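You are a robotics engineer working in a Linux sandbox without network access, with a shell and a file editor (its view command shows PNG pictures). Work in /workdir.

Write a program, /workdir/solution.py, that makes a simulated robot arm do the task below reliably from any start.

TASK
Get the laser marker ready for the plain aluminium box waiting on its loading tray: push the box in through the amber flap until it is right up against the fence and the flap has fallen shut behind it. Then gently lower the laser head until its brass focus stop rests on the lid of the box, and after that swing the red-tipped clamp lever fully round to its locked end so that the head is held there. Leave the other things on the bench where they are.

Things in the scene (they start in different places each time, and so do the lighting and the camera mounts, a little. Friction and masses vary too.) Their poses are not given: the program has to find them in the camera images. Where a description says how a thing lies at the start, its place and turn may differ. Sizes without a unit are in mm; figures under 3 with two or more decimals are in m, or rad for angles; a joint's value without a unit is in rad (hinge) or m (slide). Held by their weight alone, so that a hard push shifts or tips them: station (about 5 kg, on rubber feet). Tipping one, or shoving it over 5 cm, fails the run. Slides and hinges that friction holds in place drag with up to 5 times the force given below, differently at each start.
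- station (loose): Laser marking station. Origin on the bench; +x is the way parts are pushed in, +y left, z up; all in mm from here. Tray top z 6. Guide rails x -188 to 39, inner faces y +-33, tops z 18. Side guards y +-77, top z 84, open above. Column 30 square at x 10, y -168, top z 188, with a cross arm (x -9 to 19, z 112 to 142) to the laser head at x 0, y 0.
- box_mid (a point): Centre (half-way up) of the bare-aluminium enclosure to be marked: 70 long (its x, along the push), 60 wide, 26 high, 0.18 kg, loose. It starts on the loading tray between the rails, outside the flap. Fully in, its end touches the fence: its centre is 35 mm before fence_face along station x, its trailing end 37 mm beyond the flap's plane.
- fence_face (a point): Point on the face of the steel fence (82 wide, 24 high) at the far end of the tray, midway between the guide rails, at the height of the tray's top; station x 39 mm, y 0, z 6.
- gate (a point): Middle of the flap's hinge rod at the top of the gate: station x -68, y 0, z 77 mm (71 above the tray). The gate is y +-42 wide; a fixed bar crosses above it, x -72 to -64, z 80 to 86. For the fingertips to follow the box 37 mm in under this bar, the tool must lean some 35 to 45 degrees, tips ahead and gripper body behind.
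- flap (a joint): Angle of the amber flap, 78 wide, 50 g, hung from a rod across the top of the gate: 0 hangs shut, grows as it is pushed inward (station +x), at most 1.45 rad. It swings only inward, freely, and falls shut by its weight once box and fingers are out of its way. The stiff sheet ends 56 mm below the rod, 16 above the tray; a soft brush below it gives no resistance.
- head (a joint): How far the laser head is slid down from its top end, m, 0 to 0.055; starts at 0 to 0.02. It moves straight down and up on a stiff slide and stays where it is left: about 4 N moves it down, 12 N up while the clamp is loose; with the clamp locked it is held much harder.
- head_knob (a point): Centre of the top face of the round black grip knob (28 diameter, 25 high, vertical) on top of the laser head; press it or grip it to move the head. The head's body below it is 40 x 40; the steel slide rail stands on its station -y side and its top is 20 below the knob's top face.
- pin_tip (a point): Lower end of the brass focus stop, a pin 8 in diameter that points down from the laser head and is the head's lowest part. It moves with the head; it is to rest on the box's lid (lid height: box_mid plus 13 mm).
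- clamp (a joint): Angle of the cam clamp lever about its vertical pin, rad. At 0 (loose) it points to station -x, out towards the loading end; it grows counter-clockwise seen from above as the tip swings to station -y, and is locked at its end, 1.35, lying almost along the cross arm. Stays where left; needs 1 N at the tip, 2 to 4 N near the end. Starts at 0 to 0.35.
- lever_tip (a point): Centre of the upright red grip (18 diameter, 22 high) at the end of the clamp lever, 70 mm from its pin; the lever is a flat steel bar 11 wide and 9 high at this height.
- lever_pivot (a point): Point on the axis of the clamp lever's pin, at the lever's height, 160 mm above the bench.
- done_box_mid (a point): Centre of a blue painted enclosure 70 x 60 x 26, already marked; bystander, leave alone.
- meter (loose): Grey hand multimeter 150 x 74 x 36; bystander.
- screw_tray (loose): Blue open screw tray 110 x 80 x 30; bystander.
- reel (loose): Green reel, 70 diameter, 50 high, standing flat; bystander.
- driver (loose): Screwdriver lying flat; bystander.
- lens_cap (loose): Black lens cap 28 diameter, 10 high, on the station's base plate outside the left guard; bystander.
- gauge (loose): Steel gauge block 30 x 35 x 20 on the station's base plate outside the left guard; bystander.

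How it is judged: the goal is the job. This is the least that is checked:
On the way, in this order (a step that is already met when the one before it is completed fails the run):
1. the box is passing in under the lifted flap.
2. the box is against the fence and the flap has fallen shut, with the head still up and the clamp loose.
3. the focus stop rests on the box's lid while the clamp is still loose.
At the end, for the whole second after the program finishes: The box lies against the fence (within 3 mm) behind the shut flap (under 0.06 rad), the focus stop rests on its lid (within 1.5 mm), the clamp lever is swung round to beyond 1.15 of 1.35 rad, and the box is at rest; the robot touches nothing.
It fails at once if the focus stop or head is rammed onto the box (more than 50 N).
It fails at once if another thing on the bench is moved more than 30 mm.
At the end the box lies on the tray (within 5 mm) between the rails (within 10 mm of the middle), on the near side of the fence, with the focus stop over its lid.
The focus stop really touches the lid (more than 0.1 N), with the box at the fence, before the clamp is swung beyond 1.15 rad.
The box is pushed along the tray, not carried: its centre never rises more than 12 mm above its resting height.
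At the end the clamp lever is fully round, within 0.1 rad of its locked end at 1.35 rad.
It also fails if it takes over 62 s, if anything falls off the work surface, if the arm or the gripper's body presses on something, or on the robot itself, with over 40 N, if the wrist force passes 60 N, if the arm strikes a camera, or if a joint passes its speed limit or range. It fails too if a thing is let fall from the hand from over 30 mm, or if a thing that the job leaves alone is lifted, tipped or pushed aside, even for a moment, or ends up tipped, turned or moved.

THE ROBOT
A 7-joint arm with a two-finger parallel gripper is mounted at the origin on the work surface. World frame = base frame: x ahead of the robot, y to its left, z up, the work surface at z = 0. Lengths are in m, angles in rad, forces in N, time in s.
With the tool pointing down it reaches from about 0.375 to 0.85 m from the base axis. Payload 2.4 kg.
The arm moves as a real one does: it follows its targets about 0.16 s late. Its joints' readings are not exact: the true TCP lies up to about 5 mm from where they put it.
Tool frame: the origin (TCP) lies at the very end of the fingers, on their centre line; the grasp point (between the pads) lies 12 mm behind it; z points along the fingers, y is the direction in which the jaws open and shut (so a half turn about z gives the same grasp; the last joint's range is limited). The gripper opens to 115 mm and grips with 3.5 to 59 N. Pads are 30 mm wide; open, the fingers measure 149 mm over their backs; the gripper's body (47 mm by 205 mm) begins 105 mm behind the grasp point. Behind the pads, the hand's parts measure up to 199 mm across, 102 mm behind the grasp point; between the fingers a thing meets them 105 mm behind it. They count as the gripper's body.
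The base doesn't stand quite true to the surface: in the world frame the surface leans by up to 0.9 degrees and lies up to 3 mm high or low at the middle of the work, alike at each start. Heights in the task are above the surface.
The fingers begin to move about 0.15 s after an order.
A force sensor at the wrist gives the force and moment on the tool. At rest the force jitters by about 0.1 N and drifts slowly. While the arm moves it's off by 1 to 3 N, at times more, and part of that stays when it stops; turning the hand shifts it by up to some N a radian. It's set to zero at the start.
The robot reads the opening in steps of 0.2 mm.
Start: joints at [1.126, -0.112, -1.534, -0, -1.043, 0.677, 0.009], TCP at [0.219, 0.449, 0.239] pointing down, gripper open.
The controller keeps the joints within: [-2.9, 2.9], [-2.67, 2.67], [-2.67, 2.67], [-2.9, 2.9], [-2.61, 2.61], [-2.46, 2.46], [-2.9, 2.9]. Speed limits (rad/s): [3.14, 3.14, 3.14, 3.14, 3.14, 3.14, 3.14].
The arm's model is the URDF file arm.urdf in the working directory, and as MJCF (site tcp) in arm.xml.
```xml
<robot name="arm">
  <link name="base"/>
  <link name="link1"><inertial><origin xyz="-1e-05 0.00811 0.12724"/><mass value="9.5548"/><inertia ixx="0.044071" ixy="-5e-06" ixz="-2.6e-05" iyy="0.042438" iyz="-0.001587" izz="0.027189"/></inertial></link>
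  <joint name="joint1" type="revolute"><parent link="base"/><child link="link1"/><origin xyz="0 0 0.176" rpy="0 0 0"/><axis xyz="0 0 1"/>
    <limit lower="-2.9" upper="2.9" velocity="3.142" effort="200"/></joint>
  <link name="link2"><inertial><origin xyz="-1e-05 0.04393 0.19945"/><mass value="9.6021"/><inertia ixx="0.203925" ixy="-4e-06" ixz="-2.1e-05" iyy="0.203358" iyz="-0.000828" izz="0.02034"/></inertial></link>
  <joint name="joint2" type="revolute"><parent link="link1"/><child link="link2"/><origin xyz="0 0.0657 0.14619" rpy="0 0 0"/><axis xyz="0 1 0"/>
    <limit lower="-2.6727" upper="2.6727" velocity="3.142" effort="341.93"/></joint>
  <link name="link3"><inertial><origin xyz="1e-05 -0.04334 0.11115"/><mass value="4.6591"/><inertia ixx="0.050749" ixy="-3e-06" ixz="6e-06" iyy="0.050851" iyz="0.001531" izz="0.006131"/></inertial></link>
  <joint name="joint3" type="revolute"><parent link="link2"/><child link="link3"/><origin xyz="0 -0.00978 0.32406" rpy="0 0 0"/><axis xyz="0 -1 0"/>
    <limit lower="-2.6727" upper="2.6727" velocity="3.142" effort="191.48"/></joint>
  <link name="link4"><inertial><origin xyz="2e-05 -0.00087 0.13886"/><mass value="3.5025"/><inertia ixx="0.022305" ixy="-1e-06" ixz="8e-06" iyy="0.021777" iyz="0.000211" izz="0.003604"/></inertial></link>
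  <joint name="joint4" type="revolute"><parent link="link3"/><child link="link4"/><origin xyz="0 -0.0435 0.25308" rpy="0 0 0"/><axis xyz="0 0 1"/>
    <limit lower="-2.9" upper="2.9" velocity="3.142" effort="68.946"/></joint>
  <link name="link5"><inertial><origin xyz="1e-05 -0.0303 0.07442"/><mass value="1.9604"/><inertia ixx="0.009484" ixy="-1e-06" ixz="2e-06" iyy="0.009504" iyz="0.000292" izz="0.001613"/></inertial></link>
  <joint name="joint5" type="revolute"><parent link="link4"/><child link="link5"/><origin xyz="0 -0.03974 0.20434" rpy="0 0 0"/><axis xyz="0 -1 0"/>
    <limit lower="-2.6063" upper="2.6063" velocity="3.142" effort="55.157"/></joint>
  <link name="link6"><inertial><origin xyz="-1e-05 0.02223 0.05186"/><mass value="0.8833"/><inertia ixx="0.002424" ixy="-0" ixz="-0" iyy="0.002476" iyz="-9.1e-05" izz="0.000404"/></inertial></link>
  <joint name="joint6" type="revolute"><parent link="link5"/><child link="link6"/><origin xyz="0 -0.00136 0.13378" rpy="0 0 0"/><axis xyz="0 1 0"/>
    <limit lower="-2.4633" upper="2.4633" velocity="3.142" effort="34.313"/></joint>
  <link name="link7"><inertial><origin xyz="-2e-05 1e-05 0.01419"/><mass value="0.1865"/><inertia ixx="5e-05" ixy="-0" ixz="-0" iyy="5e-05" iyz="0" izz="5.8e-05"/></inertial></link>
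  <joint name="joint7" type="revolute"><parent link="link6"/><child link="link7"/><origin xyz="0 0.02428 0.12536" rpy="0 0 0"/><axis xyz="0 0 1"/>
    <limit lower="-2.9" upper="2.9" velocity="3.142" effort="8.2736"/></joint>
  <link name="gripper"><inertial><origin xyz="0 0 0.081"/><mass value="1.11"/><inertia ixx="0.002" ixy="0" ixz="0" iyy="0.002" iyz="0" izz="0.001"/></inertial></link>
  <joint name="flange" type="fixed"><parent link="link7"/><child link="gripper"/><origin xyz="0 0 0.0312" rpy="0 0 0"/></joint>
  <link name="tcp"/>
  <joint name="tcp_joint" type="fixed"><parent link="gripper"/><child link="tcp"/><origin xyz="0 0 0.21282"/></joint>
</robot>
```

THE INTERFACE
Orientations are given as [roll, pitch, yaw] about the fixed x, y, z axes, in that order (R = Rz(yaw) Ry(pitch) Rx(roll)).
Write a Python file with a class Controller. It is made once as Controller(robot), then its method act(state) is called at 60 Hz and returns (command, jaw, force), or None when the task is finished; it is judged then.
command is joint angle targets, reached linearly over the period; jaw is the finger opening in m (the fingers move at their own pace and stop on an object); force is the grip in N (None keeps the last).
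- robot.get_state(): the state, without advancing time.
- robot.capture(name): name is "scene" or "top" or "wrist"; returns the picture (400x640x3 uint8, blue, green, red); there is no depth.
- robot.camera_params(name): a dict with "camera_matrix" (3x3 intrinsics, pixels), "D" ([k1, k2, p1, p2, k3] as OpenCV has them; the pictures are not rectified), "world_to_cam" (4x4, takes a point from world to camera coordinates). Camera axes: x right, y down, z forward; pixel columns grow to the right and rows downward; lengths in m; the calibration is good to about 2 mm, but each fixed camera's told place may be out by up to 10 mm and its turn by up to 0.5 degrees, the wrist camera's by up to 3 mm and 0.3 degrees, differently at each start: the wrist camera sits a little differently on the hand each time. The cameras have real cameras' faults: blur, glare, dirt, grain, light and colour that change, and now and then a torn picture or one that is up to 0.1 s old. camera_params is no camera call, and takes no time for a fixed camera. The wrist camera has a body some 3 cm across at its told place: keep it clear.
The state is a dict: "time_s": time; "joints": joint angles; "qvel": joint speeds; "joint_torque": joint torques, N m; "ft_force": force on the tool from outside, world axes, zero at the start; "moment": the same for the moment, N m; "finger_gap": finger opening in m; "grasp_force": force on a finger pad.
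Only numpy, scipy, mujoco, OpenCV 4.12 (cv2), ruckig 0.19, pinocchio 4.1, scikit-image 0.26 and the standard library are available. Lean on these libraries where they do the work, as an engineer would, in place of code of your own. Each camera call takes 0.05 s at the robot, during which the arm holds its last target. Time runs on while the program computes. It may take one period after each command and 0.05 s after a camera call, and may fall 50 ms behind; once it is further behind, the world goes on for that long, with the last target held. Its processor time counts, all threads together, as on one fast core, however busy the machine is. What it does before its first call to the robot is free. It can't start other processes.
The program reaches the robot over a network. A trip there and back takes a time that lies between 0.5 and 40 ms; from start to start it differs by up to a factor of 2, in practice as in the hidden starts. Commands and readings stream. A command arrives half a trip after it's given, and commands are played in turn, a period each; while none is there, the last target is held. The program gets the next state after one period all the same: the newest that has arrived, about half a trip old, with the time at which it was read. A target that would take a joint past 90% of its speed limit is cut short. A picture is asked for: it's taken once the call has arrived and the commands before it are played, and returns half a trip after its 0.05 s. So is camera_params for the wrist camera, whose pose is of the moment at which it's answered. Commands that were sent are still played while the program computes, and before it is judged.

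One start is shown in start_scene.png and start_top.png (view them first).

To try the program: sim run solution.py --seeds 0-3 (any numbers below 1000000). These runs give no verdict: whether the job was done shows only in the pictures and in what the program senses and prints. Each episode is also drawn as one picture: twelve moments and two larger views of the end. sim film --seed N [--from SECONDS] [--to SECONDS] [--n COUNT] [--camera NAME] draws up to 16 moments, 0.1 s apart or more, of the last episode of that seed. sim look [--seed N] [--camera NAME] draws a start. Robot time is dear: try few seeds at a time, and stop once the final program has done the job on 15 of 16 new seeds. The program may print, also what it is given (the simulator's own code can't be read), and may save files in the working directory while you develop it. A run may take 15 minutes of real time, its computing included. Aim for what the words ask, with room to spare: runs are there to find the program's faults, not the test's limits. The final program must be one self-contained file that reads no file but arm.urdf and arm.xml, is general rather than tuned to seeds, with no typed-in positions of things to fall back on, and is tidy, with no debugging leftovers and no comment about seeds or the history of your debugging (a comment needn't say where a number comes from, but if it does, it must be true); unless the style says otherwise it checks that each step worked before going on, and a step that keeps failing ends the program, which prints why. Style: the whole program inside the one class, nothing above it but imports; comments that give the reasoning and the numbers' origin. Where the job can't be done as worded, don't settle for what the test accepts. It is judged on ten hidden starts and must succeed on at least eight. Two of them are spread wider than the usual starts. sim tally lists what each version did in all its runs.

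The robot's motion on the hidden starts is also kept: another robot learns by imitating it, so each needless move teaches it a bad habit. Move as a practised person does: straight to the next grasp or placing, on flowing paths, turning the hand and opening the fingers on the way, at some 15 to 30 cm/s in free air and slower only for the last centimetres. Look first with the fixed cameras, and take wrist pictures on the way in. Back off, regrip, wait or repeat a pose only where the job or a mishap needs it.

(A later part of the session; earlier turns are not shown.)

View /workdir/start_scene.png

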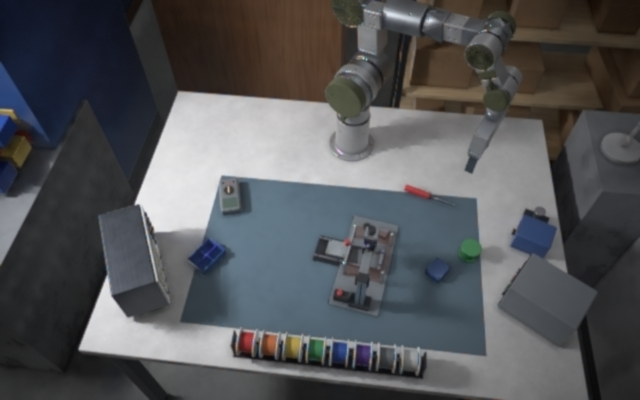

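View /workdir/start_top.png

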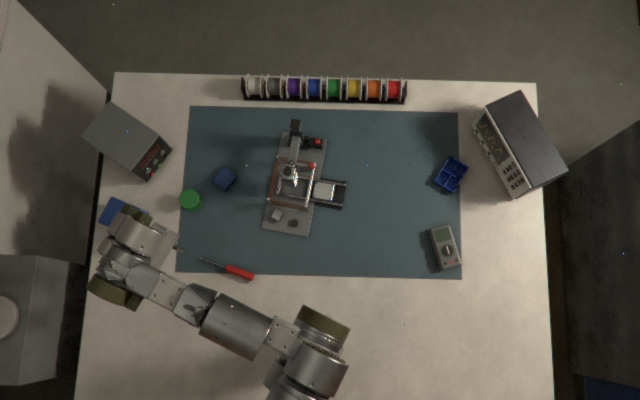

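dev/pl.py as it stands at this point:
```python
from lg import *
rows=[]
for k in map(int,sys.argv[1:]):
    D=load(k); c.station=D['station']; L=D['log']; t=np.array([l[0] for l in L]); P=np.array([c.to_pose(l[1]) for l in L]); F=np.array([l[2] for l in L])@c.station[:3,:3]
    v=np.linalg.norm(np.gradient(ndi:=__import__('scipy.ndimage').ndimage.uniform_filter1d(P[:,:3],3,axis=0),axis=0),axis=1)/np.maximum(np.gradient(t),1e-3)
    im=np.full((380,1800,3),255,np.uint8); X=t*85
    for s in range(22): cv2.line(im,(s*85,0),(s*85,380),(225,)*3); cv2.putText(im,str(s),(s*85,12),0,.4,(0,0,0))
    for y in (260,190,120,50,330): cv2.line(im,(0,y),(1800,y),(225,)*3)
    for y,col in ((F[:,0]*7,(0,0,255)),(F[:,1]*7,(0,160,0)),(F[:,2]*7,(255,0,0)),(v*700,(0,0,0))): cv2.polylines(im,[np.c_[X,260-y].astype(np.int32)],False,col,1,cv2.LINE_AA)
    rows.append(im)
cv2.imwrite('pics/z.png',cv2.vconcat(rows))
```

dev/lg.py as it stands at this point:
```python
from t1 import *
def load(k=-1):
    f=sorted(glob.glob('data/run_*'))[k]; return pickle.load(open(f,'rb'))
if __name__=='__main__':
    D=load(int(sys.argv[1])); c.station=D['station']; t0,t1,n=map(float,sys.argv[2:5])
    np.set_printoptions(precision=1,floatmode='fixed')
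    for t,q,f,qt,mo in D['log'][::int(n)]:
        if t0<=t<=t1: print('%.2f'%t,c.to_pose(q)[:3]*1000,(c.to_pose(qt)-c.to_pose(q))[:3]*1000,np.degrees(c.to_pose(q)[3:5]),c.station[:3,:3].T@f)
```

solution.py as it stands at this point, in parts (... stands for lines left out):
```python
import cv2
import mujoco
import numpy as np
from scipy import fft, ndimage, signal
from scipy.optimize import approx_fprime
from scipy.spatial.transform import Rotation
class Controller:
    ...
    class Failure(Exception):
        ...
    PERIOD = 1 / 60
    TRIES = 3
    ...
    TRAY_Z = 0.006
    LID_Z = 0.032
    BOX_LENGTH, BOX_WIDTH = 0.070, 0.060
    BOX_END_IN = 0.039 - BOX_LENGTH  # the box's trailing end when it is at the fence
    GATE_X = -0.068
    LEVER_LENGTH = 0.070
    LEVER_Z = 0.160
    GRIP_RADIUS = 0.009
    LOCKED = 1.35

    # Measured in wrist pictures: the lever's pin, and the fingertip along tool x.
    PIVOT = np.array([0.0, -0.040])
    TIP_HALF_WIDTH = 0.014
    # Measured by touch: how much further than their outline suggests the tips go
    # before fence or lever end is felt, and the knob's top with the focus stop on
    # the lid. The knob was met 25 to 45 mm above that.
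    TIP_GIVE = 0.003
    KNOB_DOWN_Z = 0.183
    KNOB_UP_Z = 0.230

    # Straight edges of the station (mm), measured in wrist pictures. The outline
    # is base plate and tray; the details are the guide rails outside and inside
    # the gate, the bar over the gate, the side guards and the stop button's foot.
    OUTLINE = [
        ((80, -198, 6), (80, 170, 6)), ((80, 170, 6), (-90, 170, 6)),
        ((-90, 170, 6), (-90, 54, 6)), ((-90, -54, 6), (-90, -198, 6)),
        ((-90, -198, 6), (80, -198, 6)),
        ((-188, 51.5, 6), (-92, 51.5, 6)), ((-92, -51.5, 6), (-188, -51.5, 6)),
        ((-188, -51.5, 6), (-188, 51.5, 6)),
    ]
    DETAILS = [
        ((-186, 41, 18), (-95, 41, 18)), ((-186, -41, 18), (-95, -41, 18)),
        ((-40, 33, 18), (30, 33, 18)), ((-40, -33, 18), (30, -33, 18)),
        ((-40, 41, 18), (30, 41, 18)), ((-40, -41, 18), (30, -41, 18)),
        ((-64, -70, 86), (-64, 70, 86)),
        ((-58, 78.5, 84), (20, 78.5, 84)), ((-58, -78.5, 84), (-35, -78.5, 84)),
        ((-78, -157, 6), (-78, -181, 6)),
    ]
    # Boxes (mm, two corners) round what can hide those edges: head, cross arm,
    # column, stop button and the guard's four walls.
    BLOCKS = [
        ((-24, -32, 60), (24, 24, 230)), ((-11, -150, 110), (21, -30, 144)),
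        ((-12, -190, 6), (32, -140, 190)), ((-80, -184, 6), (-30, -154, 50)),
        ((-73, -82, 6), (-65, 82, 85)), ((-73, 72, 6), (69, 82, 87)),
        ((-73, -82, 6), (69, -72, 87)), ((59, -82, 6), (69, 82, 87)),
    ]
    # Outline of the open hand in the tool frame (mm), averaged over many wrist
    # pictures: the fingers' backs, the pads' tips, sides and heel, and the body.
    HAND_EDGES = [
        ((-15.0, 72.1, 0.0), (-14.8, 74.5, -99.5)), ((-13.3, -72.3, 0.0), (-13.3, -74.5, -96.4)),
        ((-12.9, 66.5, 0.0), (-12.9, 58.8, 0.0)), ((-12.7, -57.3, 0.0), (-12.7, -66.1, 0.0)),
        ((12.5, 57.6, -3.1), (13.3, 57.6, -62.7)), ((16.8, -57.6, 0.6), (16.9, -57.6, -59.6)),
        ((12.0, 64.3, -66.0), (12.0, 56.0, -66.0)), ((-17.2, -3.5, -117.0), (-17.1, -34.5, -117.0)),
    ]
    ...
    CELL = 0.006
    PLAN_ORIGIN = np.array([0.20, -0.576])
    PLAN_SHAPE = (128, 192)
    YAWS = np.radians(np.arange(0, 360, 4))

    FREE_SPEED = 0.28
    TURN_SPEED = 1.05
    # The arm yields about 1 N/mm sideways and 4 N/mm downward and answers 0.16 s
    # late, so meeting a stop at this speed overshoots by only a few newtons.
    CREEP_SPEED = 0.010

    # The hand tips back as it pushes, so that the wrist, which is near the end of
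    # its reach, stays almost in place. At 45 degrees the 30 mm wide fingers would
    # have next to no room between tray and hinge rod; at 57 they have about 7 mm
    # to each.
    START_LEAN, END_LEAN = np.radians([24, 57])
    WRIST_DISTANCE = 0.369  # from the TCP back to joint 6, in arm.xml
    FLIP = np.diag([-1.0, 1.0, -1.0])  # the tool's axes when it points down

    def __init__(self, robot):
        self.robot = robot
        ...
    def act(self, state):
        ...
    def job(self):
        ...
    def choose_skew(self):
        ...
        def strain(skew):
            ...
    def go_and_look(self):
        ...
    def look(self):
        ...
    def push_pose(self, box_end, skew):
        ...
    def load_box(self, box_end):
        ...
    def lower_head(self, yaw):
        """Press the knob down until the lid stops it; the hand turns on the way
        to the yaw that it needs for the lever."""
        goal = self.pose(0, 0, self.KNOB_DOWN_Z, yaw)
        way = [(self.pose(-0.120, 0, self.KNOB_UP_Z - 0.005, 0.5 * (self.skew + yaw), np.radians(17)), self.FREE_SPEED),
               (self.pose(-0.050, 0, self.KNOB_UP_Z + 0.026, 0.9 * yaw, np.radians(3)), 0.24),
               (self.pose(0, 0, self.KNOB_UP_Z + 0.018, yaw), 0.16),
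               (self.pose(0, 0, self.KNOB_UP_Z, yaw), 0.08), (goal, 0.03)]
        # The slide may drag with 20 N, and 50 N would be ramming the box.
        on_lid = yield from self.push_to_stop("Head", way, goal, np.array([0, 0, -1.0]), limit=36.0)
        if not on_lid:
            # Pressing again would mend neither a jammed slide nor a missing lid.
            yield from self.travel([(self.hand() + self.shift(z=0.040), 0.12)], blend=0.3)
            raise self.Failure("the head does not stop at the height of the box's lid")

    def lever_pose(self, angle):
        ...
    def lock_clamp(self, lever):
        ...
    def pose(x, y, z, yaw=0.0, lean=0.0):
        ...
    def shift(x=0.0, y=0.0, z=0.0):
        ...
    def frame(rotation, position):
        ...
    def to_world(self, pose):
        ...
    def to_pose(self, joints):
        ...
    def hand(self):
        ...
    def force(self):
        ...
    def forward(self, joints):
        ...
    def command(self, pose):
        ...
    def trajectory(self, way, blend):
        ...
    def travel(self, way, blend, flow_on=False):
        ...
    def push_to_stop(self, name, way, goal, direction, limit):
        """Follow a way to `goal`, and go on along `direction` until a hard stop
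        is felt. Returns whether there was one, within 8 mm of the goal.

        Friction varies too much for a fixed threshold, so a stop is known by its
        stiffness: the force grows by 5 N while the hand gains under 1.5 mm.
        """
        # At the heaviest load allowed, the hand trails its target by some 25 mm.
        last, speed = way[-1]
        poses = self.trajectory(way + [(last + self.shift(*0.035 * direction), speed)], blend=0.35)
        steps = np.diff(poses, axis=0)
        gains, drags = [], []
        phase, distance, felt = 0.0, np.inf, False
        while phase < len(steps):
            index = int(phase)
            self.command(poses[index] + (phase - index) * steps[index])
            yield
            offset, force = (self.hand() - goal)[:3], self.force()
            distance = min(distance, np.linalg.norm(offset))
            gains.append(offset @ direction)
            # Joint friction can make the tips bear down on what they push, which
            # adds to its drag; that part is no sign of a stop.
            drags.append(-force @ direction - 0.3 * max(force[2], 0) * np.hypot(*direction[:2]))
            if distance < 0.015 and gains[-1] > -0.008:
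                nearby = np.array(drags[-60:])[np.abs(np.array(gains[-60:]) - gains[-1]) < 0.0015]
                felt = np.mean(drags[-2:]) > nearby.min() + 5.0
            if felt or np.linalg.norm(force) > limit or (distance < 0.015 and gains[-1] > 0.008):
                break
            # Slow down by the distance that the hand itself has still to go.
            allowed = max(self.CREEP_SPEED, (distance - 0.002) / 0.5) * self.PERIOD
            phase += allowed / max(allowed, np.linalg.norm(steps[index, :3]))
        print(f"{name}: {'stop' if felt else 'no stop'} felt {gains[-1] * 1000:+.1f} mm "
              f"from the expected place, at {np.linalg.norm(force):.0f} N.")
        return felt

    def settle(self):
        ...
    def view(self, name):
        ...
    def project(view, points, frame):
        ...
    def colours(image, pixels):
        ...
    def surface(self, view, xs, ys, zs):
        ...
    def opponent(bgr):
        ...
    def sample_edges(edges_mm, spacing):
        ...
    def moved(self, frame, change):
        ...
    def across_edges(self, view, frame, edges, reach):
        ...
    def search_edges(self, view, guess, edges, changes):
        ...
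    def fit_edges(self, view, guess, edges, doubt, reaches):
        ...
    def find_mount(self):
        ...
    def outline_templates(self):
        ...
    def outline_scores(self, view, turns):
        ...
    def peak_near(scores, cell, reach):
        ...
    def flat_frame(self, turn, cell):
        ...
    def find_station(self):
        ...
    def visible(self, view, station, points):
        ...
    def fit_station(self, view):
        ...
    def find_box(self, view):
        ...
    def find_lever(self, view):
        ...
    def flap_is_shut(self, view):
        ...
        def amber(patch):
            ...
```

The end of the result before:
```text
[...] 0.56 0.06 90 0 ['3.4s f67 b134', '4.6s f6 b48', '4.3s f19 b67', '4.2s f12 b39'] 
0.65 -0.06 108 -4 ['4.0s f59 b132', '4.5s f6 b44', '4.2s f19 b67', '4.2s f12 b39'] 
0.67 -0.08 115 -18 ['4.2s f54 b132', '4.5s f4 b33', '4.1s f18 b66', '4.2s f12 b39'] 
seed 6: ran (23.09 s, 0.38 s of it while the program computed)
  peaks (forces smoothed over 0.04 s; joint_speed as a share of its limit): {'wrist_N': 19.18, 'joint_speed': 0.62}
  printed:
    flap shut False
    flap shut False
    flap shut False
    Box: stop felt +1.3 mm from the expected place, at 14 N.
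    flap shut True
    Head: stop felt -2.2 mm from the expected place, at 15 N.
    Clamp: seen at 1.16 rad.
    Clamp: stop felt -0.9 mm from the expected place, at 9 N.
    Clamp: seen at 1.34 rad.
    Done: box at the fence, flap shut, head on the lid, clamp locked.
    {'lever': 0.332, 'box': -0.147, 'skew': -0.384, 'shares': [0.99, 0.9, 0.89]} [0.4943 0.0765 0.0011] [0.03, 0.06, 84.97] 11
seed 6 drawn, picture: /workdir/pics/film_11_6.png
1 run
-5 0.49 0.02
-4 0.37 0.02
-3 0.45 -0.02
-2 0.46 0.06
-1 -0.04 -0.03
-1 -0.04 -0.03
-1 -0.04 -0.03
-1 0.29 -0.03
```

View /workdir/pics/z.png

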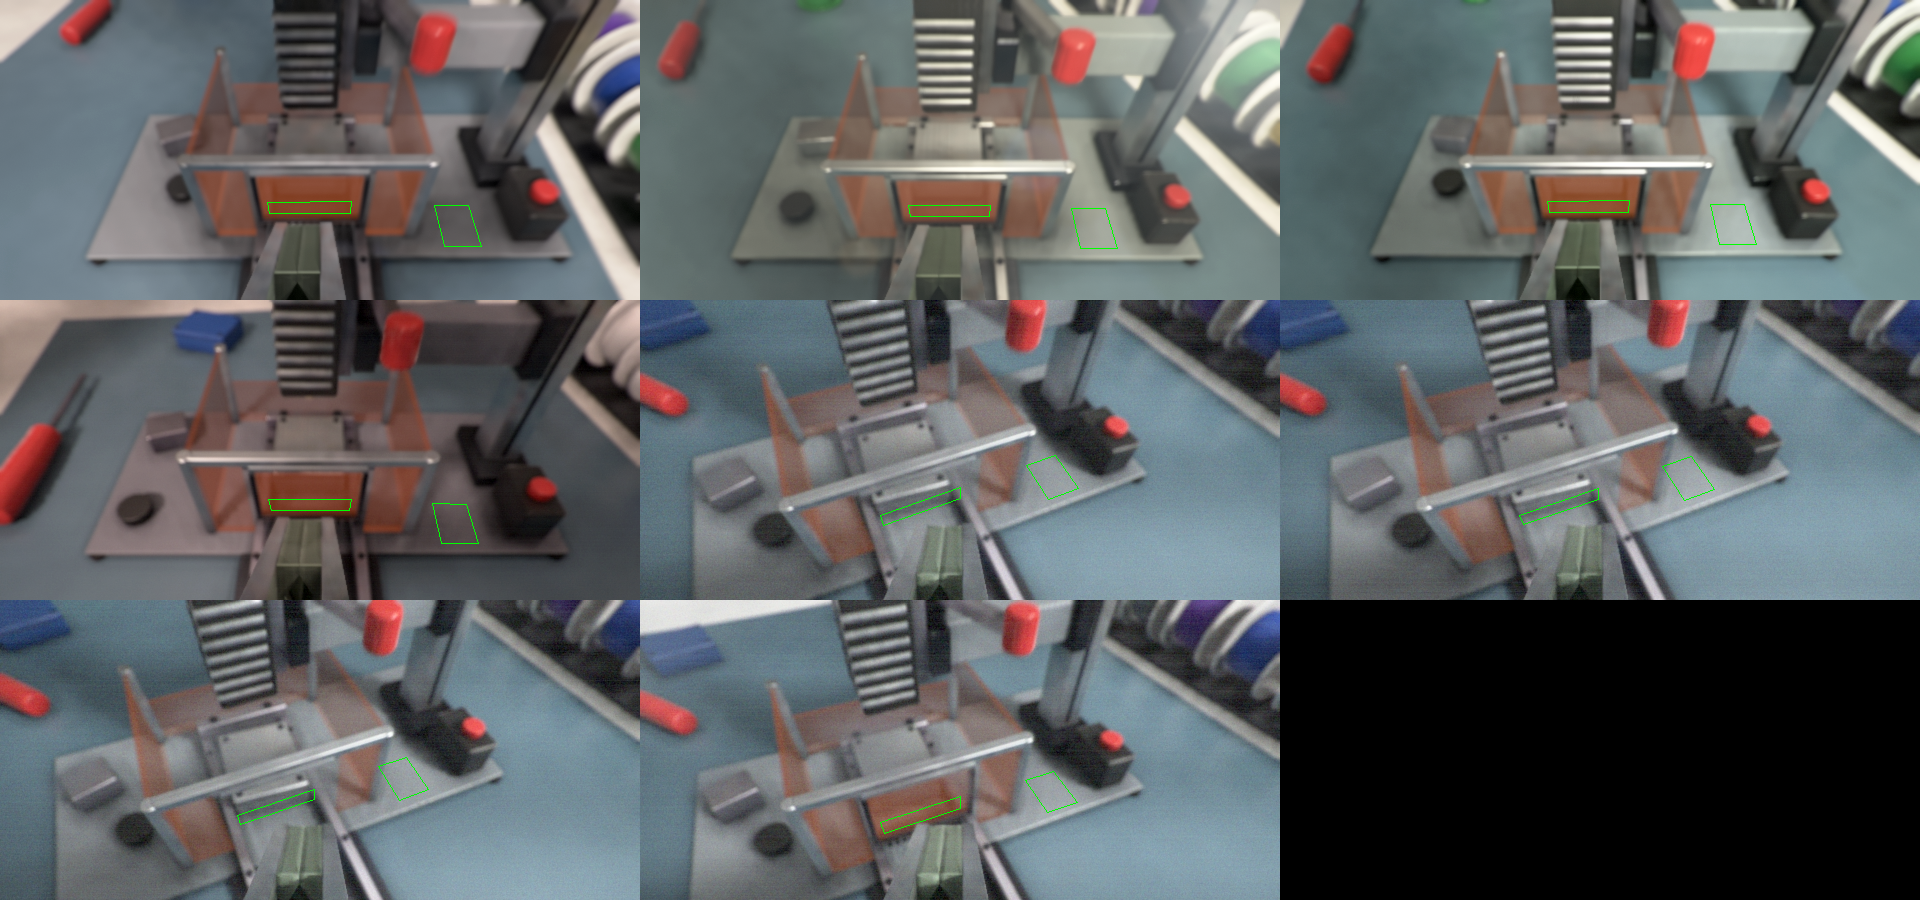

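```bash
cd /workdir; cat solution.py dev/wrap.py > dev/d.py; for s in 38 21 11; do sim run dev/d.py --seeds $s-$s; done; python dev/pl.py -4 -3 -2 -1
cat > dev/t11.py <<'E'
from lg import *
for k in range(-len(glob.glob('data/run_*')),0):
    D=load(k); c.station=D['station']
    P=np.array([c.to_pose(l[1]) for l in D['log']]); F=np.array([l[2] for l in D['log']]); m=(np.hypot(P[:,0],P[:,1])<.006)&(F[:,2]>4.5)
    if m.any(): print(k,'knob met',round(P[m][0,2]*1000,1),'lowest',round(P[m][:,2].min()*1000,1),'drag',np.median(F[m,2]).round(1))
E
python dev/t11.py
```

View /workdir/pics/z.png

```text
seed 38: ran (19.12 s, 0.43 s of it while the program computed)
  peaks (forces smoothed over 0.04 s; joint_speed as a share of its limit): {'wrist_N': 16.83, 'joint_speed': 0.46}
  printed:
    Box: stop felt -0.3 mm from the expected place, at 6 N.
    Head: stop felt -1.7 mm from the expected place, at 14 N.
    Clamp: stop felt -1.0 mm from the expected place, at 7 N.
    Clamp: seen at 1.35 rad.
    Done: box at the fence, flap shut, head on the lid, clamp locked.
    {'lever': 0.18, 'box': -0.148, 'skew': 0.0, 'shares': [0.99, 0.94, 0.93]} [ 6.088e-01 -1.117e-01  4.000e-04] [0.07, 0.02, 94.71] 7
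seed 38 drawn, picture: /workdir/pics/film_12_38.png
1 run
seed 21: ran (18.33 s, 0.21 s of it while the program computed)
  peaks (forces smoothed over 0.04 s; joint_speed as a share of its limit): {'wrist_N': 19.8, 'joint_speed': 0.63}
  printed:
    Box: stop felt +0.2 mm from the expected place, at 7 N.
    Head: stop felt -2.2 mm from the expected place, at 16 N.
    Clamp: stop felt -0.3 mm from the expected place, at 11 N.
    Clamp: seen at 1.34 rad.
    Done: box at the fence, flap shut, head on the lid, clamp locked.
    {'lever': 0.234, 'box': -0.153, 'skew': 0.0, 'shares': [0.99, 0.96, 0.97]} [0.4532 0.0877 0.0013] [0.01, 0.03, 74.36] 7
seed 21 drawn, picture: /workdir/pics/film_13_21.png
1 run
seed 11: ran (18.24 s, 0.18 s of it while the program computed)
  peaks (forces smoothed over 0.04 s; joint_speed as a share of its limit): {'wrist_N': 18.95, 'joint_speed': 0.6}
  printed:
    Box: stop felt -0.6 mm from the expected place, at 7 N.
    Head: stop felt -3.2 mm from the expected place, at 16 N.
    Clamp: stop felt -0.5 mm from the expected place, at 11 N.
    Clamp: seen at 1.34 rad.
    Done: box at the fence, flap shut, head on the lid, clamp locked.
    {'lever': 0.337, 'box': -0.167, 'skew': 0.0, 'shares': [0.98, 0.93, 0.98]} [ 5.247e-01  8.140e-02 -1.000e-04] [0.0, 0.06, 72.21] 7
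seed 11 drawn, picture: /workdir/pics/film_14_11.png
1 run
-11 knob met 215.9 lowest 181.4 drag 8.2
-8 knob met 215.2 lowest 189.6 drag 7.8
-7 knob met 219.0 lowest 185.8 drag 8.3
-6 knob met 216.8 lowest 185.3 drag 8.3
-5 knob met 222.7 lowest 184.2 drag 8.3
-4 knob met 224.4 lowest 185.1 drag 8.5
-3 knob met 213.2 lowest 184.6 drag 8.3
-2 knob met 226.5 lowest 185.1 drag 8.4
-1 knob met 226.9 lowest 186.1 drag 8.5
```

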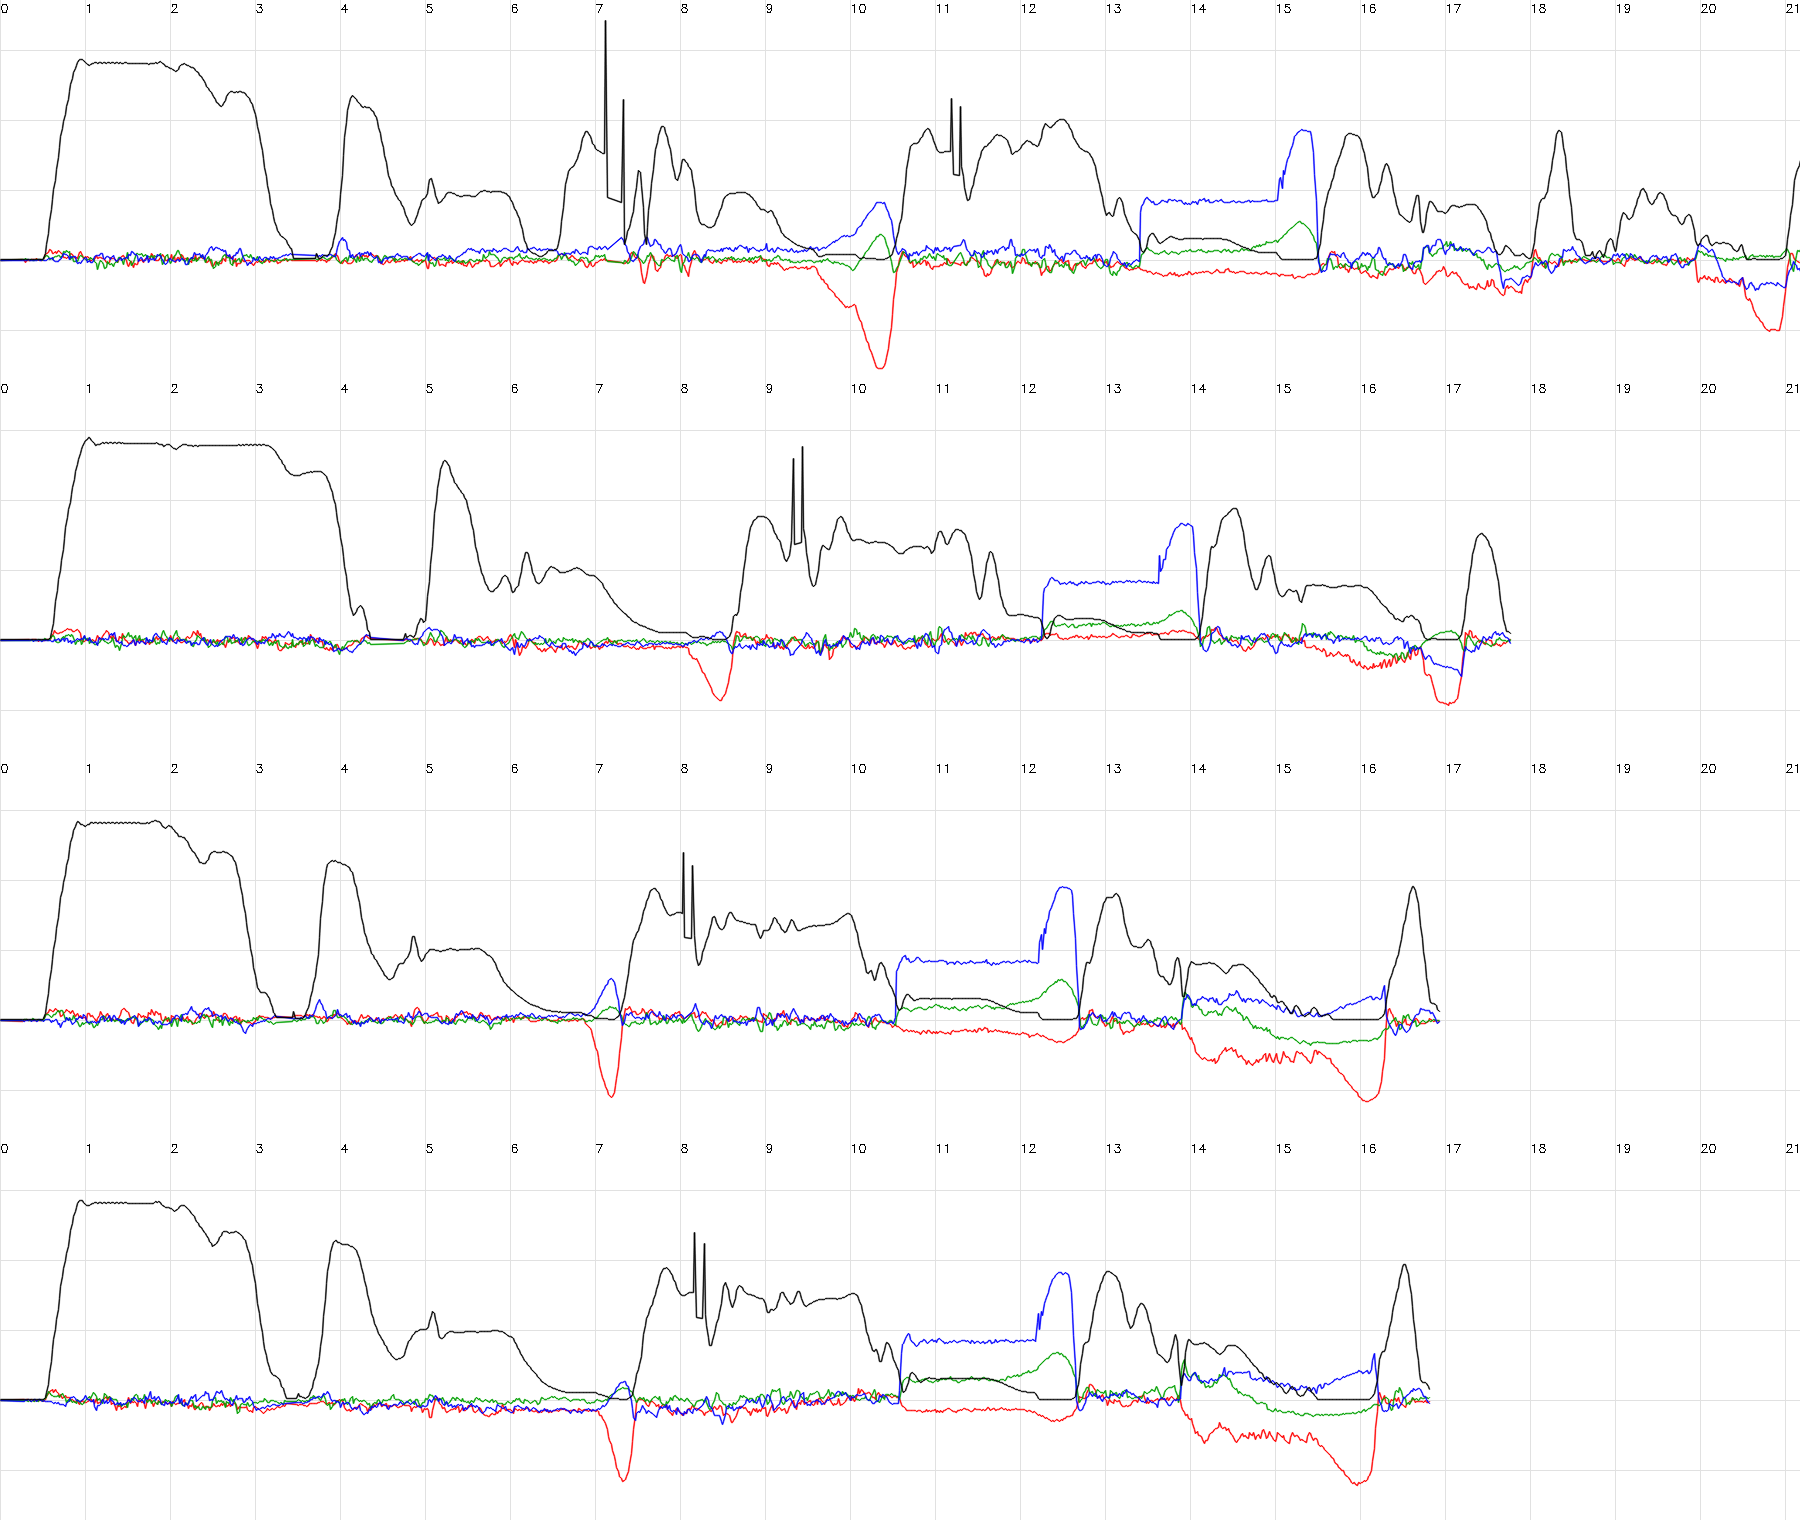

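```bash
cd /workdir; python - <<'E'
s=open('solution.py').read()
def rep(a,b):
    global s
    assert s.count(a)==1,a
    s=s.replace(a,b)
rep("the lid. The knob was met 25 to 45 mm above that.","the lid. The knob starts within a 20 mm band whose foot is at most 0.213 high.")
rep("KNOB_DOWN_Z = 0.183","KNOB_DOWN_Z = 0.185"); rep("KNOB_UP_Z = 0.230","KNOB_UP_Z = 0.233")
rep('''                nearby = np.array(drags[-60:])[np.abs(np.array(gains[-60:]) - gains[-1]) < 0.0015]
                felt = np.mean(drags[-2:]) > nearby.min() + 5.0
''','''                arrival = max(np.flatnonzero(np.array(gains) < gains[-1] - 0.0015), default=0)
                felt = np.mean(drags[-2:]) > min(drags[arrival:]) + 5.0
''')
rep("self.KNOB_UP_Z - 0.005","self.KNOB_UP_Z - 0.008"); rep("KNOB_UP_Z + 0.026","KNOB_UP_Z + 0.024"); rep("KNOB_UP_Z + 0.018","KNOB_UP_Z + 0.017")
rep("(24, 24, 230)","(24, 24, 233)")
rep("at 57 they have about 7 mm\n    # to each.","at 57 they have 6 or 7 mm\n    # to each.")
rep("The arm yields about 1 N/mm sideways and 4 N/mm downward","The arm's stiffness is about 1 N/mm sideways and 4 N/mm downward,")
rep(''' and answers 0.16 s
    # late, so meeting a stop at this speed overshoots by only a few newtons.''',''' and it
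    # answers 0.16 s late: a stop met at this speed is overshot by a few newtons.''')
open('solution.py','w').write(s)
E
awk 'length>120' solution.py; sed -n 1,290p solution.py
```

```bash
cd /workdir; sim run solution.py --seeds 1000-1003
```

```text
import cv2
import mujoco
import numpy as np
from scipy import fft, ndimage, signal
from scipy.optimize import approx_fprime
from scipy.spatial.transform import Rotation


class Controller:
    """Readies the laser marker: box in, head down, clamp locked.

    All three steps are pushes with the shut fingertips, each ended by feel.
    The fixed cameras find the station roughly; one look with the wrist camera
    on the way in places it relative to the hand, which takes out most of the
    arm's own error. Every move is planned in the station's frame.

    A hand pose is (x, y, z, yaw, lean, roll) in that frame. With all angles
    zero the tool points down with the wrist camera on its +x side; lean puts
    the tips ahead and the body behind. Units are m, rad, N and s.
    """

    class Failure(Exception):
        """A step that could not be done; the message says why."""

    PERIOD = 1 / 60
    TRIES = 3

    # The station, from the task's description.
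    TRAY_Z = 0.006
    LID_Z = 0.032
    BOX_LENGTH, BOX_WIDTH = 0.070, 0.060
    BOX_END_IN = 0.039 - BOX_LENGTH  # the box's trailing end when it is at the fence
    GATE_X = -0.068
    LEVER_LENGTH = 0.070
    LEVER_Z = 0.160
    GRIP_RADIUS = 0.009
    LOCKED = 1.35

    # Measured in wrist pictures: the lever's pin, and the fingertip along tool x.
    PIVOT = np.array([0.0, -0.040])
    TIP_HALF_WIDTH = 0.014
    # Measured by touch: how much further than their outline suggests the tips go
    # before fence or lever end is felt, and the knob's top with the focus stop on
    # the lid. The knob starts within a 20 mm band whose foot is at most 0.213 high.
    TIP_GIVE = 0.003
    KNOB_DOWN_Z = 0.185
    KNOB_UP_Z = 0.233

    # Straight edges of the station (mm), measured in wrist pictures. The outline
    # is base plate and tray; the details are the guide rails outside and inside
    # the gate, the bar over the gate, the side guards and the stop button's foot.
    OUTLINE = [
        ((80, -198, 6), (80, 170, 6)), ((80, 170, 6), (-90, 170, 6)),
        ((-90, 170, 6), (-90, 54, 6)), ((-90, -54, 6), (-90, -198, 6)),
        ((-90, -198, 6), (80, -198, 6)),
        ((-188, 51.5, 6), (-92, 51.5, 6)), ((-92, -51.5, 6), (-188, -51.5, 6)),
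        ((-188, -51.5, 6), (-188, 51.5, 6)),
    ]
    DETAILS = [
        ((-186, 41, 18), (-95, 41, 18)), ((-186, -41, 18), (-95, -41, 18)),
        ((-40, 33, 18), (30, 33, 18)), ((-40, -33, 18), (30, -33, 18)),
        ((-40, 41, 18), (30, 41, 18)), ((-40, -41, 18), (30, -41, 18)),
        ((-64, -70, 86), (-64, 70, 86)),
        ((-58, 78.5, 84), (20, 78.5, 84)), ((-58, -78.5, 84), (-35, -78.5, 84)),
        ((-78, -157, 6), (-78, -181, 6)),
    ]
    # Boxes (mm, two corners) round what can hide those edges: head, cross arm,
    # column, stop button and the guard's four walls.
    BLOCKS = [
        ((-24, -32, 60), (24, 24, 233)), ((-11, -150, 110), (21, -30, 144)),
        ((-12, -190, 6), (32, -140, 190)), ((-80, -184, 6), (-30, -154, 50)),
        ((-73, -82, 6), (-65, 82, 85)), ((-73, 72, 6), (69, 82, 87)),
        ((-73, -82, 6), (69, -72, 87)), ((59, -82, 6), (69, 82, 87)),
    ]
    # Outline of the open hand in the tool frame (mm), averaged over many wrist
    # pictures: the fingers' backs, the pads' tips, sides and heel, and the body.
    HAND_EDGES = [
        ((-15.0, 72.1, 0.0), (-14.8, 74.5, -99.5)), ((-13.3, -72.3, 0.0), (-13.3, -74.5, -96.4)),
        ((-12.9, 66.5, 0.0), (-12.9, 58.8, 0.0)), ((-12.7, -57.3, 0.0), (-12.7, -66.1, 0.0)),
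        ((12.5, 57.6, -3.1), (13.3, 57.6, -62.7)), ((16.8, -57.6, 0.6), (16.9, -57.6, -59.6)),
        ((12.0, 64.3, -66.0), (12.0, 56.0, -66.0)), ((-17.2, -3.5, -117.0), (-17.1, -34.5, -117.0)),
    ]

    # The plan view that is searched for the station: 6 mm cells (under two pixels
    # of the fixed cameras) over the bench in front of the robot, at every yaw.
    CELL = 0.006
    PLAN_ORIGIN = np.array([0.20, -0.576])
    PLAN_SHAPE = (128, 192)
    YAWS = np.radians(np.arange(0, 360, 4))

    FREE_SPEED = 0.28
    TURN_SPEED = 1.05
    # The arm's stiffness is about 1 N/mm sideways and 4 N/mm downward, and it
    # answers 0.16 s late: a stop met at this speed is overshot by a few newtons.
    CREEP_SPEED = 0.010

    # The hand tips back as it pushes, so that the wrist, which is near the end of
    # its reach, stays almost in place. At 45 degrees the 30 mm wide fingers would
    # have next to no room between tray and hinge rod; at 57 they have 6 or 7 mm
    # to each.
    START_LEAN, END_LEAN = np.radians([24, 57])
    WRIST_DISTANCE = 0.369  # from the TCP back to joint 6, in arm.xml
    FLIP = np.diag([-1.0, 1.0, -1.0])  # the tool's axes when it points down

    def __init__(self, robot):
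        self.robot = robot
        self.model = mujoco.MjModel.from_xml_path("arm.xml")
        self.data = mujoco.MjData(self.model)
        self.templates = self.outline_templates()
        self.edge_points, self.edge_tangents = self.sample_edges(self.OUTLINE + self.DETAILS, 0.004)
        # Changes to try on a frame from the plan view: out to 9 mm, and 3 degrees of yaw.
        self.nudges = np.mgrid[-0.009:0.009:10j, -0.009:0.009:10j, -0.009:0.009:7j,
                               0:1, 0:1, -0.052:0.052:11j].reshape(6, -1).T
        self.state = None
        self.target = None  # joint angles last commanded
        self.home = None  # joint angles at the start
        self.tail = np.empty((0, 6))  # poses of the last move that are still to be played
        self.mount_fix = np.eye(4)  # from the wrist camera as told to where it really is
        self.station = None  # the station's frame in the world
        self.skew = 0.0  # the hand's yaw during the push
        self.steps = self.job()

    def act(self, state):
        self.state = state
        try:
            next(self.steps)
        except StopIteration:
            return None
        except self.Failure as failure:
            print(f"Stopped: {failure}.")
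            return None
        # The fingers shut on the way to the station, and stay shut.
        return self.target, 0.0, 20.0

    # ------------------------------------------------------------------ the job

    def job(self):
        """The whole task; yields once a period, with self.target set."""
        self.home = np.array(self.state["joints"])
        self.target = self.home.copy()
        self.mount_fix = self.find_mount()
        self.station = self.find_station()
        self.skew = self.choose_skew()
        box_end, lever = yield from self.go_and_look()
        yield from self.load_box(box_end)
        yield from self.lower_head(yaw=self.lever_pose(lever)[3])
        yield from self.lock_clamp(lever)
        print("Done: box at the fence, flap shut, head on the lid, clamp locked.")

    def choose_skew(self):
        """The least turn of the hand off the push line that keeps the wrist in
        easy reach (the arm is straight with the wrist 0.91 m out)."""
        def strain(skew):
            tool = self.to_world(self.push_pose(self.BOX_END_IN, skew))
            radius = np.hypot(*(tool[:2, 3] - self.WRIST_DISTANCE * tool[:2, 2]))
            return max(radius - 0.84, 0.36 - radius, 0) + 0.02 * abs(skew)
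        return min(np.radians(np.arange(-26, 15, 2)), key=strain)

    def go_and_look(self):
        """Fly to above the tray and place the station from there. Returns the x
        of the box's trailing end and the lever's angle."""
        # Stay above the knob until the hand is past the head. From the second pose
        # the camera sees plate, tray and lever, and the fingers hide little.
        via = self.pose(-0.090, 0.080, 0.260, self.skew, np.radians(15))
        look = self.pose(-0.190, 0.020, 0.155, self.skew, self.START_LEAN)
        # Should glare or dirt spoil that view, try one from the side.
        aside = look + self.shift(y=0.060, z=0.025)
        for way in ([(via, self.FREE_SPEED), (look, 0.24)], [(aside, 0.20)]):
            yield from self.travel(way, blend=0.6)
            yield from self.settle()
            found = self.look()
            if found:
                return found
        raise self.Failure("the wrist camera cannot make out the station, the box and the lever")

    def look(self):
        """Take wrist pictures until two agree, as one alone may be torn or stale."""
        fits = []
        for _ in range(2 + self.TRIES):
            view = self.view("wrist")
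            station = self.fit_station(view)
            if station is None:
                continue
            if any(np.abs(station - other)[:3, 3].max() < 0.002 for other in fits):
                self.station = station
                box_end, lever = self.find_box(view), self.find_lever(view)
                if box_end is not None and lever is not None:
                    return box_end, lever
            fits.append(station)
        return None

    def push_pose(self, box_end, skew):
        """Hand pose with the fingertips on the box's trailing end at this x."""
        progress = max(box_end + 0.150, 0) / (self.BOX_END_IN + 0.150)
        lean = self.START_LEAN + progress * (self.END_LEAN - self.START_LEAN)
        # The tips' lower corner runs 7 mm over the tray. Their upper corner meets
        # the box or, once that is above the lid, their end face meets its edge.
        z = self.TRAY_Z + 0.007 + self.TIP_HALF_WIDTH * np.sin(lean)
        ahead = min(self.TIP_HALF_WIDTH, (self.LID_Z - z) / np.sin(lean)) * np.cos(lean)
        ahead = ahead * np.cos(skew) + self.TIP_HALF_WIDTH * abs(np.sin(skew))
        return self.pose(box_end - ahead + self.TIP_GIVE, 0.0, z, skew, lean)

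    def load_box(self, box_end):
        """Push the box to the fence, draw out, and see that the flap has shut."""
        goal = self.push_pose(self.BOX_END_IN, self.skew)
        for _ in range(self.TRIES):
            way = [(self.push_pose(box_end - 0.025, self.skew) + self.shift(z=0.025), 0.22),
                   (self.push_pose(box_end - 0.017, self.skew), 0.10),
                   (self.push_pose(box_end, self.skew), 0.06)]
            # The hand keeps tipping to the last: were it to stop, joints would
            # reverse, and their friction would make the tips wander up and down.
            way += [(self.push_pose(x, self.skew), 0.10)
                    for x in np.linspace(box_end + 0.010, self.BOX_END_IN + 0.008, 10)]
            at_fence = yield from self.push_to_stop("Box", way, goal, np.array([1.0, 0, 0]), limit=24.0)
            # Draw out nearly level, as the hinge rod is close above the fingers,
            # then rise along the line of sight, which keeps the picture steady.
            here = self.hand()
            out = self.pose(min(here[0] - 0.025, -0.105), 0, 0.045, self.skew, here[4] - 0.05)
            up = out + self.pose(-0.035, 0, 0.065, lean=-0.07)
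            yield from self.travel([(here + self.shift(x=-0.015, z=0.003), 0.10), (out, 0.18), (up, 0.15)],
                                   blend=0.3, flow_on=True)
            if at_fence and any(self.flap_is_shut(self.view("wrist")) for _ in range(self.TRIES)):
                return
            # The box lies where the fingers left it; come down outside the gate.
            box_end = min(here[0], self.GATE_X - 0.025)
        raise self.Failure("the box does not come to the fence with the flap shut behind it")

    def lower_head(self, yaw):
        """Press the knob down until the lid stops it; the hand turns on the way
        to the yaw that it needs for the lever."""
        goal = self.pose(0, 0, self.KNOB_DOWN_Z, yaw)
        way = [(self.pose(-0.120, 0, self.KNOB_UP_Z - 0.008, 0.5 * (self.skew + yaw), np.radians(17)), self.FREE_SPEED),
               (self.pose(-0.050, 0, self.KNOB_UP_Z + 0.024, 0.9 * yaw, np.radians(3)), 0.24),
               (self.pose(0, 0, self.KNOB_UP_Z + 0.017, yaw), 0.16),
               (self.pose(0, 0, self.KNOB_UP_Z, yaw), 0.08), (goal, 0.03)]
        # The slide may drag with 20 N, and 50 N would be ramming the box.
        on_lid = yield from self.push_to_stop("Head", way, goal, np.array([0, 0, -1.0]), limit=36.0)
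        if not on_lid:
            # Pressing again would mend neither a jammed slide nor a missing lid.
            yield from self.travel([(self.hand() + self.shift(z=0.040), 0.12)], blend=0.3)
            raise self.Failure("the head does not stop at the height of the box's lid")

    def lever_pose(self, angle):
        """Hand pose with the fingers' flat front against the grip at this angle.
        The tips reach below the grip's middle, yet stay above the cross arm."""
        radial = -np.array([np.cos(angle), np.sin(angle)])
        tangent = np.array([np.sin(angle), -np.cos(angle)])
        standoff = self.GRIP_RADIUS + self.TIP_HALF_WIDTH - self.TIP_GIVE
        x, y = self.PIVOT + self.LEVER_LENGTH * radial - standoff * tangent
        return self.pose(x, y, self.LEVER_Z - 0.005, angle - np.pi / 2)

    def lock_clamp(self, lever):
        """Sweep the lever to its end, the hand turning with it, and lift away."""
        goal = self.lever_pose(self.LOCKED)
        tangent = np.array([np.sin(self.LOCKED), -np.cos(self.LOCKED), 0])
        way = [(self.hand() + self.shift(z=0.018), 0.10)]
        for _ in range(self.TRIES):
            behind = self.lever_pose(lever - 0.2)
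            way += [(behind + self.shift(z=0.040), 0.18), (behind, 0.12), (self.lever_pose(lever), 0.06)]
            way += [(self.lever_pose(angle), 0.08) for angle in np.linspace(lever, self.LOCKED, 14)[1:]]
            # Much more force at the lever's height would begin to tip the station.
            at_end = yield from self.push_to_stop("Clamp", way, goal, tangent, limit=25.0)
            clear = self.hand() - self.shift(*0.010 * tangent)
            yield from self.travel([(clear, 0.10), (clear + self.shift(x=-0.010, z=0.050), 0.16)], blend=0.3)
            yield from self.settle()
            seen = self.find_lever(self.view("wrist"))
            if seen is None:
                locked = at_end
            else:
                print(f"Clamp: seen at {seen:.2f} rad.")
                # The picture is good to about 0.02 rad: it can confirm or overrule the feel.
                locked = seen > self.LOCKED - (0.06 if at_end else 0.02)
                lever = seen
            if locked:
                return
            way = []
        raise self.Failure("the clamp lever does not come round to its locked end")

    # ------------------------------------------------------------------- motion

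    @staticmethod
    def pose(x, y, z, yaw=0.0, lean=0.0):
        return np.array([x, y, z, yaw, lean, 0.0])

    @staticmethod
    def shift(x=0.0, y=0.0, z=0.0):
        return np.array([x, y, z, 0.0, 0.0, 0.0])

    @staticmethod
    def frame(rotation, position):
```

```text
seed 1000: ran (18.62 s, 0.18 s of it while the program computed)
  peaks (forces smoothed over 0.04 s; joint_speed as a share of its limit): {'wrist_N': 19.2, 'joint_speed': 0.61}
  printed:
    Box: stop felt +0.1 mm from the expected place, at 8 N.
    Head: stop felt +0.5 mm from the expected place, at 16 N.
    Clamp: stop felt -0.9 mm from the expected place, at 10 N.
    Clamp: seen at 1.35 rad.
    Done: box at the fence, flap shut, head on the lid, clamp locked.
seed 1001: ran (19.04 s, 0.11 s of it while the program computed)
  peaks (forces smoothed over 0.04 s; joint_speed as a share of its limit): {'wrist_N': 17.06, 'joint_speed': 0.46}
  printed:
    Box: stop felt -0.9 mm from the expected place, at 7 N.
    Head: stop felt -0.0 mm from the expected place, at 14 N.
    Clamp: stop felt -1.5 mm from the expected place, at 8 N.
    Clamp: seen at 1.34 rad.
    Done: box at the fence, flap shut, head on the lid, clamp locked.
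seed 1002: ran (19.37 s, 0.12 s of it while the program computed)
  peaks (forces smoothed over 0.04 s; joint_speed as a share of its limit): {'wrist_N': 18.4, 'joint_speed': 0.52}
  printed:
    Box: stop felt +0.9 mm from the expected place, at 6 N.
    Head: stop felt +0.4 mm from the expected place, at 15 N.
    Clamp: stop felt +0.1 mm from the expected place, at 10 N.
    Clamp: seen at 1.36 rad.
    Done: box at the fence, flap shut, head on the lid, clamp locked.
seed 1003: ran (18.82 s, 0.28 s of it while the program computed)
  peaks (forces smoothed over 0.04 s; joint_speed as a share of its limit): {'wrist_N': 17.56, 'joint_speed': 0.48}
  printed:
    Box: stop felt -0.9 mm from the expected place, at 7 N.
    Head: stop felt -0.2 mm from the expected place, at 14 N.
    Clamp: stop felt -1.3 mm from the expected place, at 9 N.
    Clamp: seen at 1.34 rad.
    Done: box at the fence, flap shut, head on the lid, clamp locked.
seed 1000 drawn, picture: /workdir/pics/film_18_1000.png
seed 1001 drawn, picture: /workdir/pics/film_18_1001.png
seed 1002 drawn, picture: /workdir/pics/film_18_1002.png
seed 1003 drawn, picture: /workdir/pics/film_18_1003.png
4 run
```

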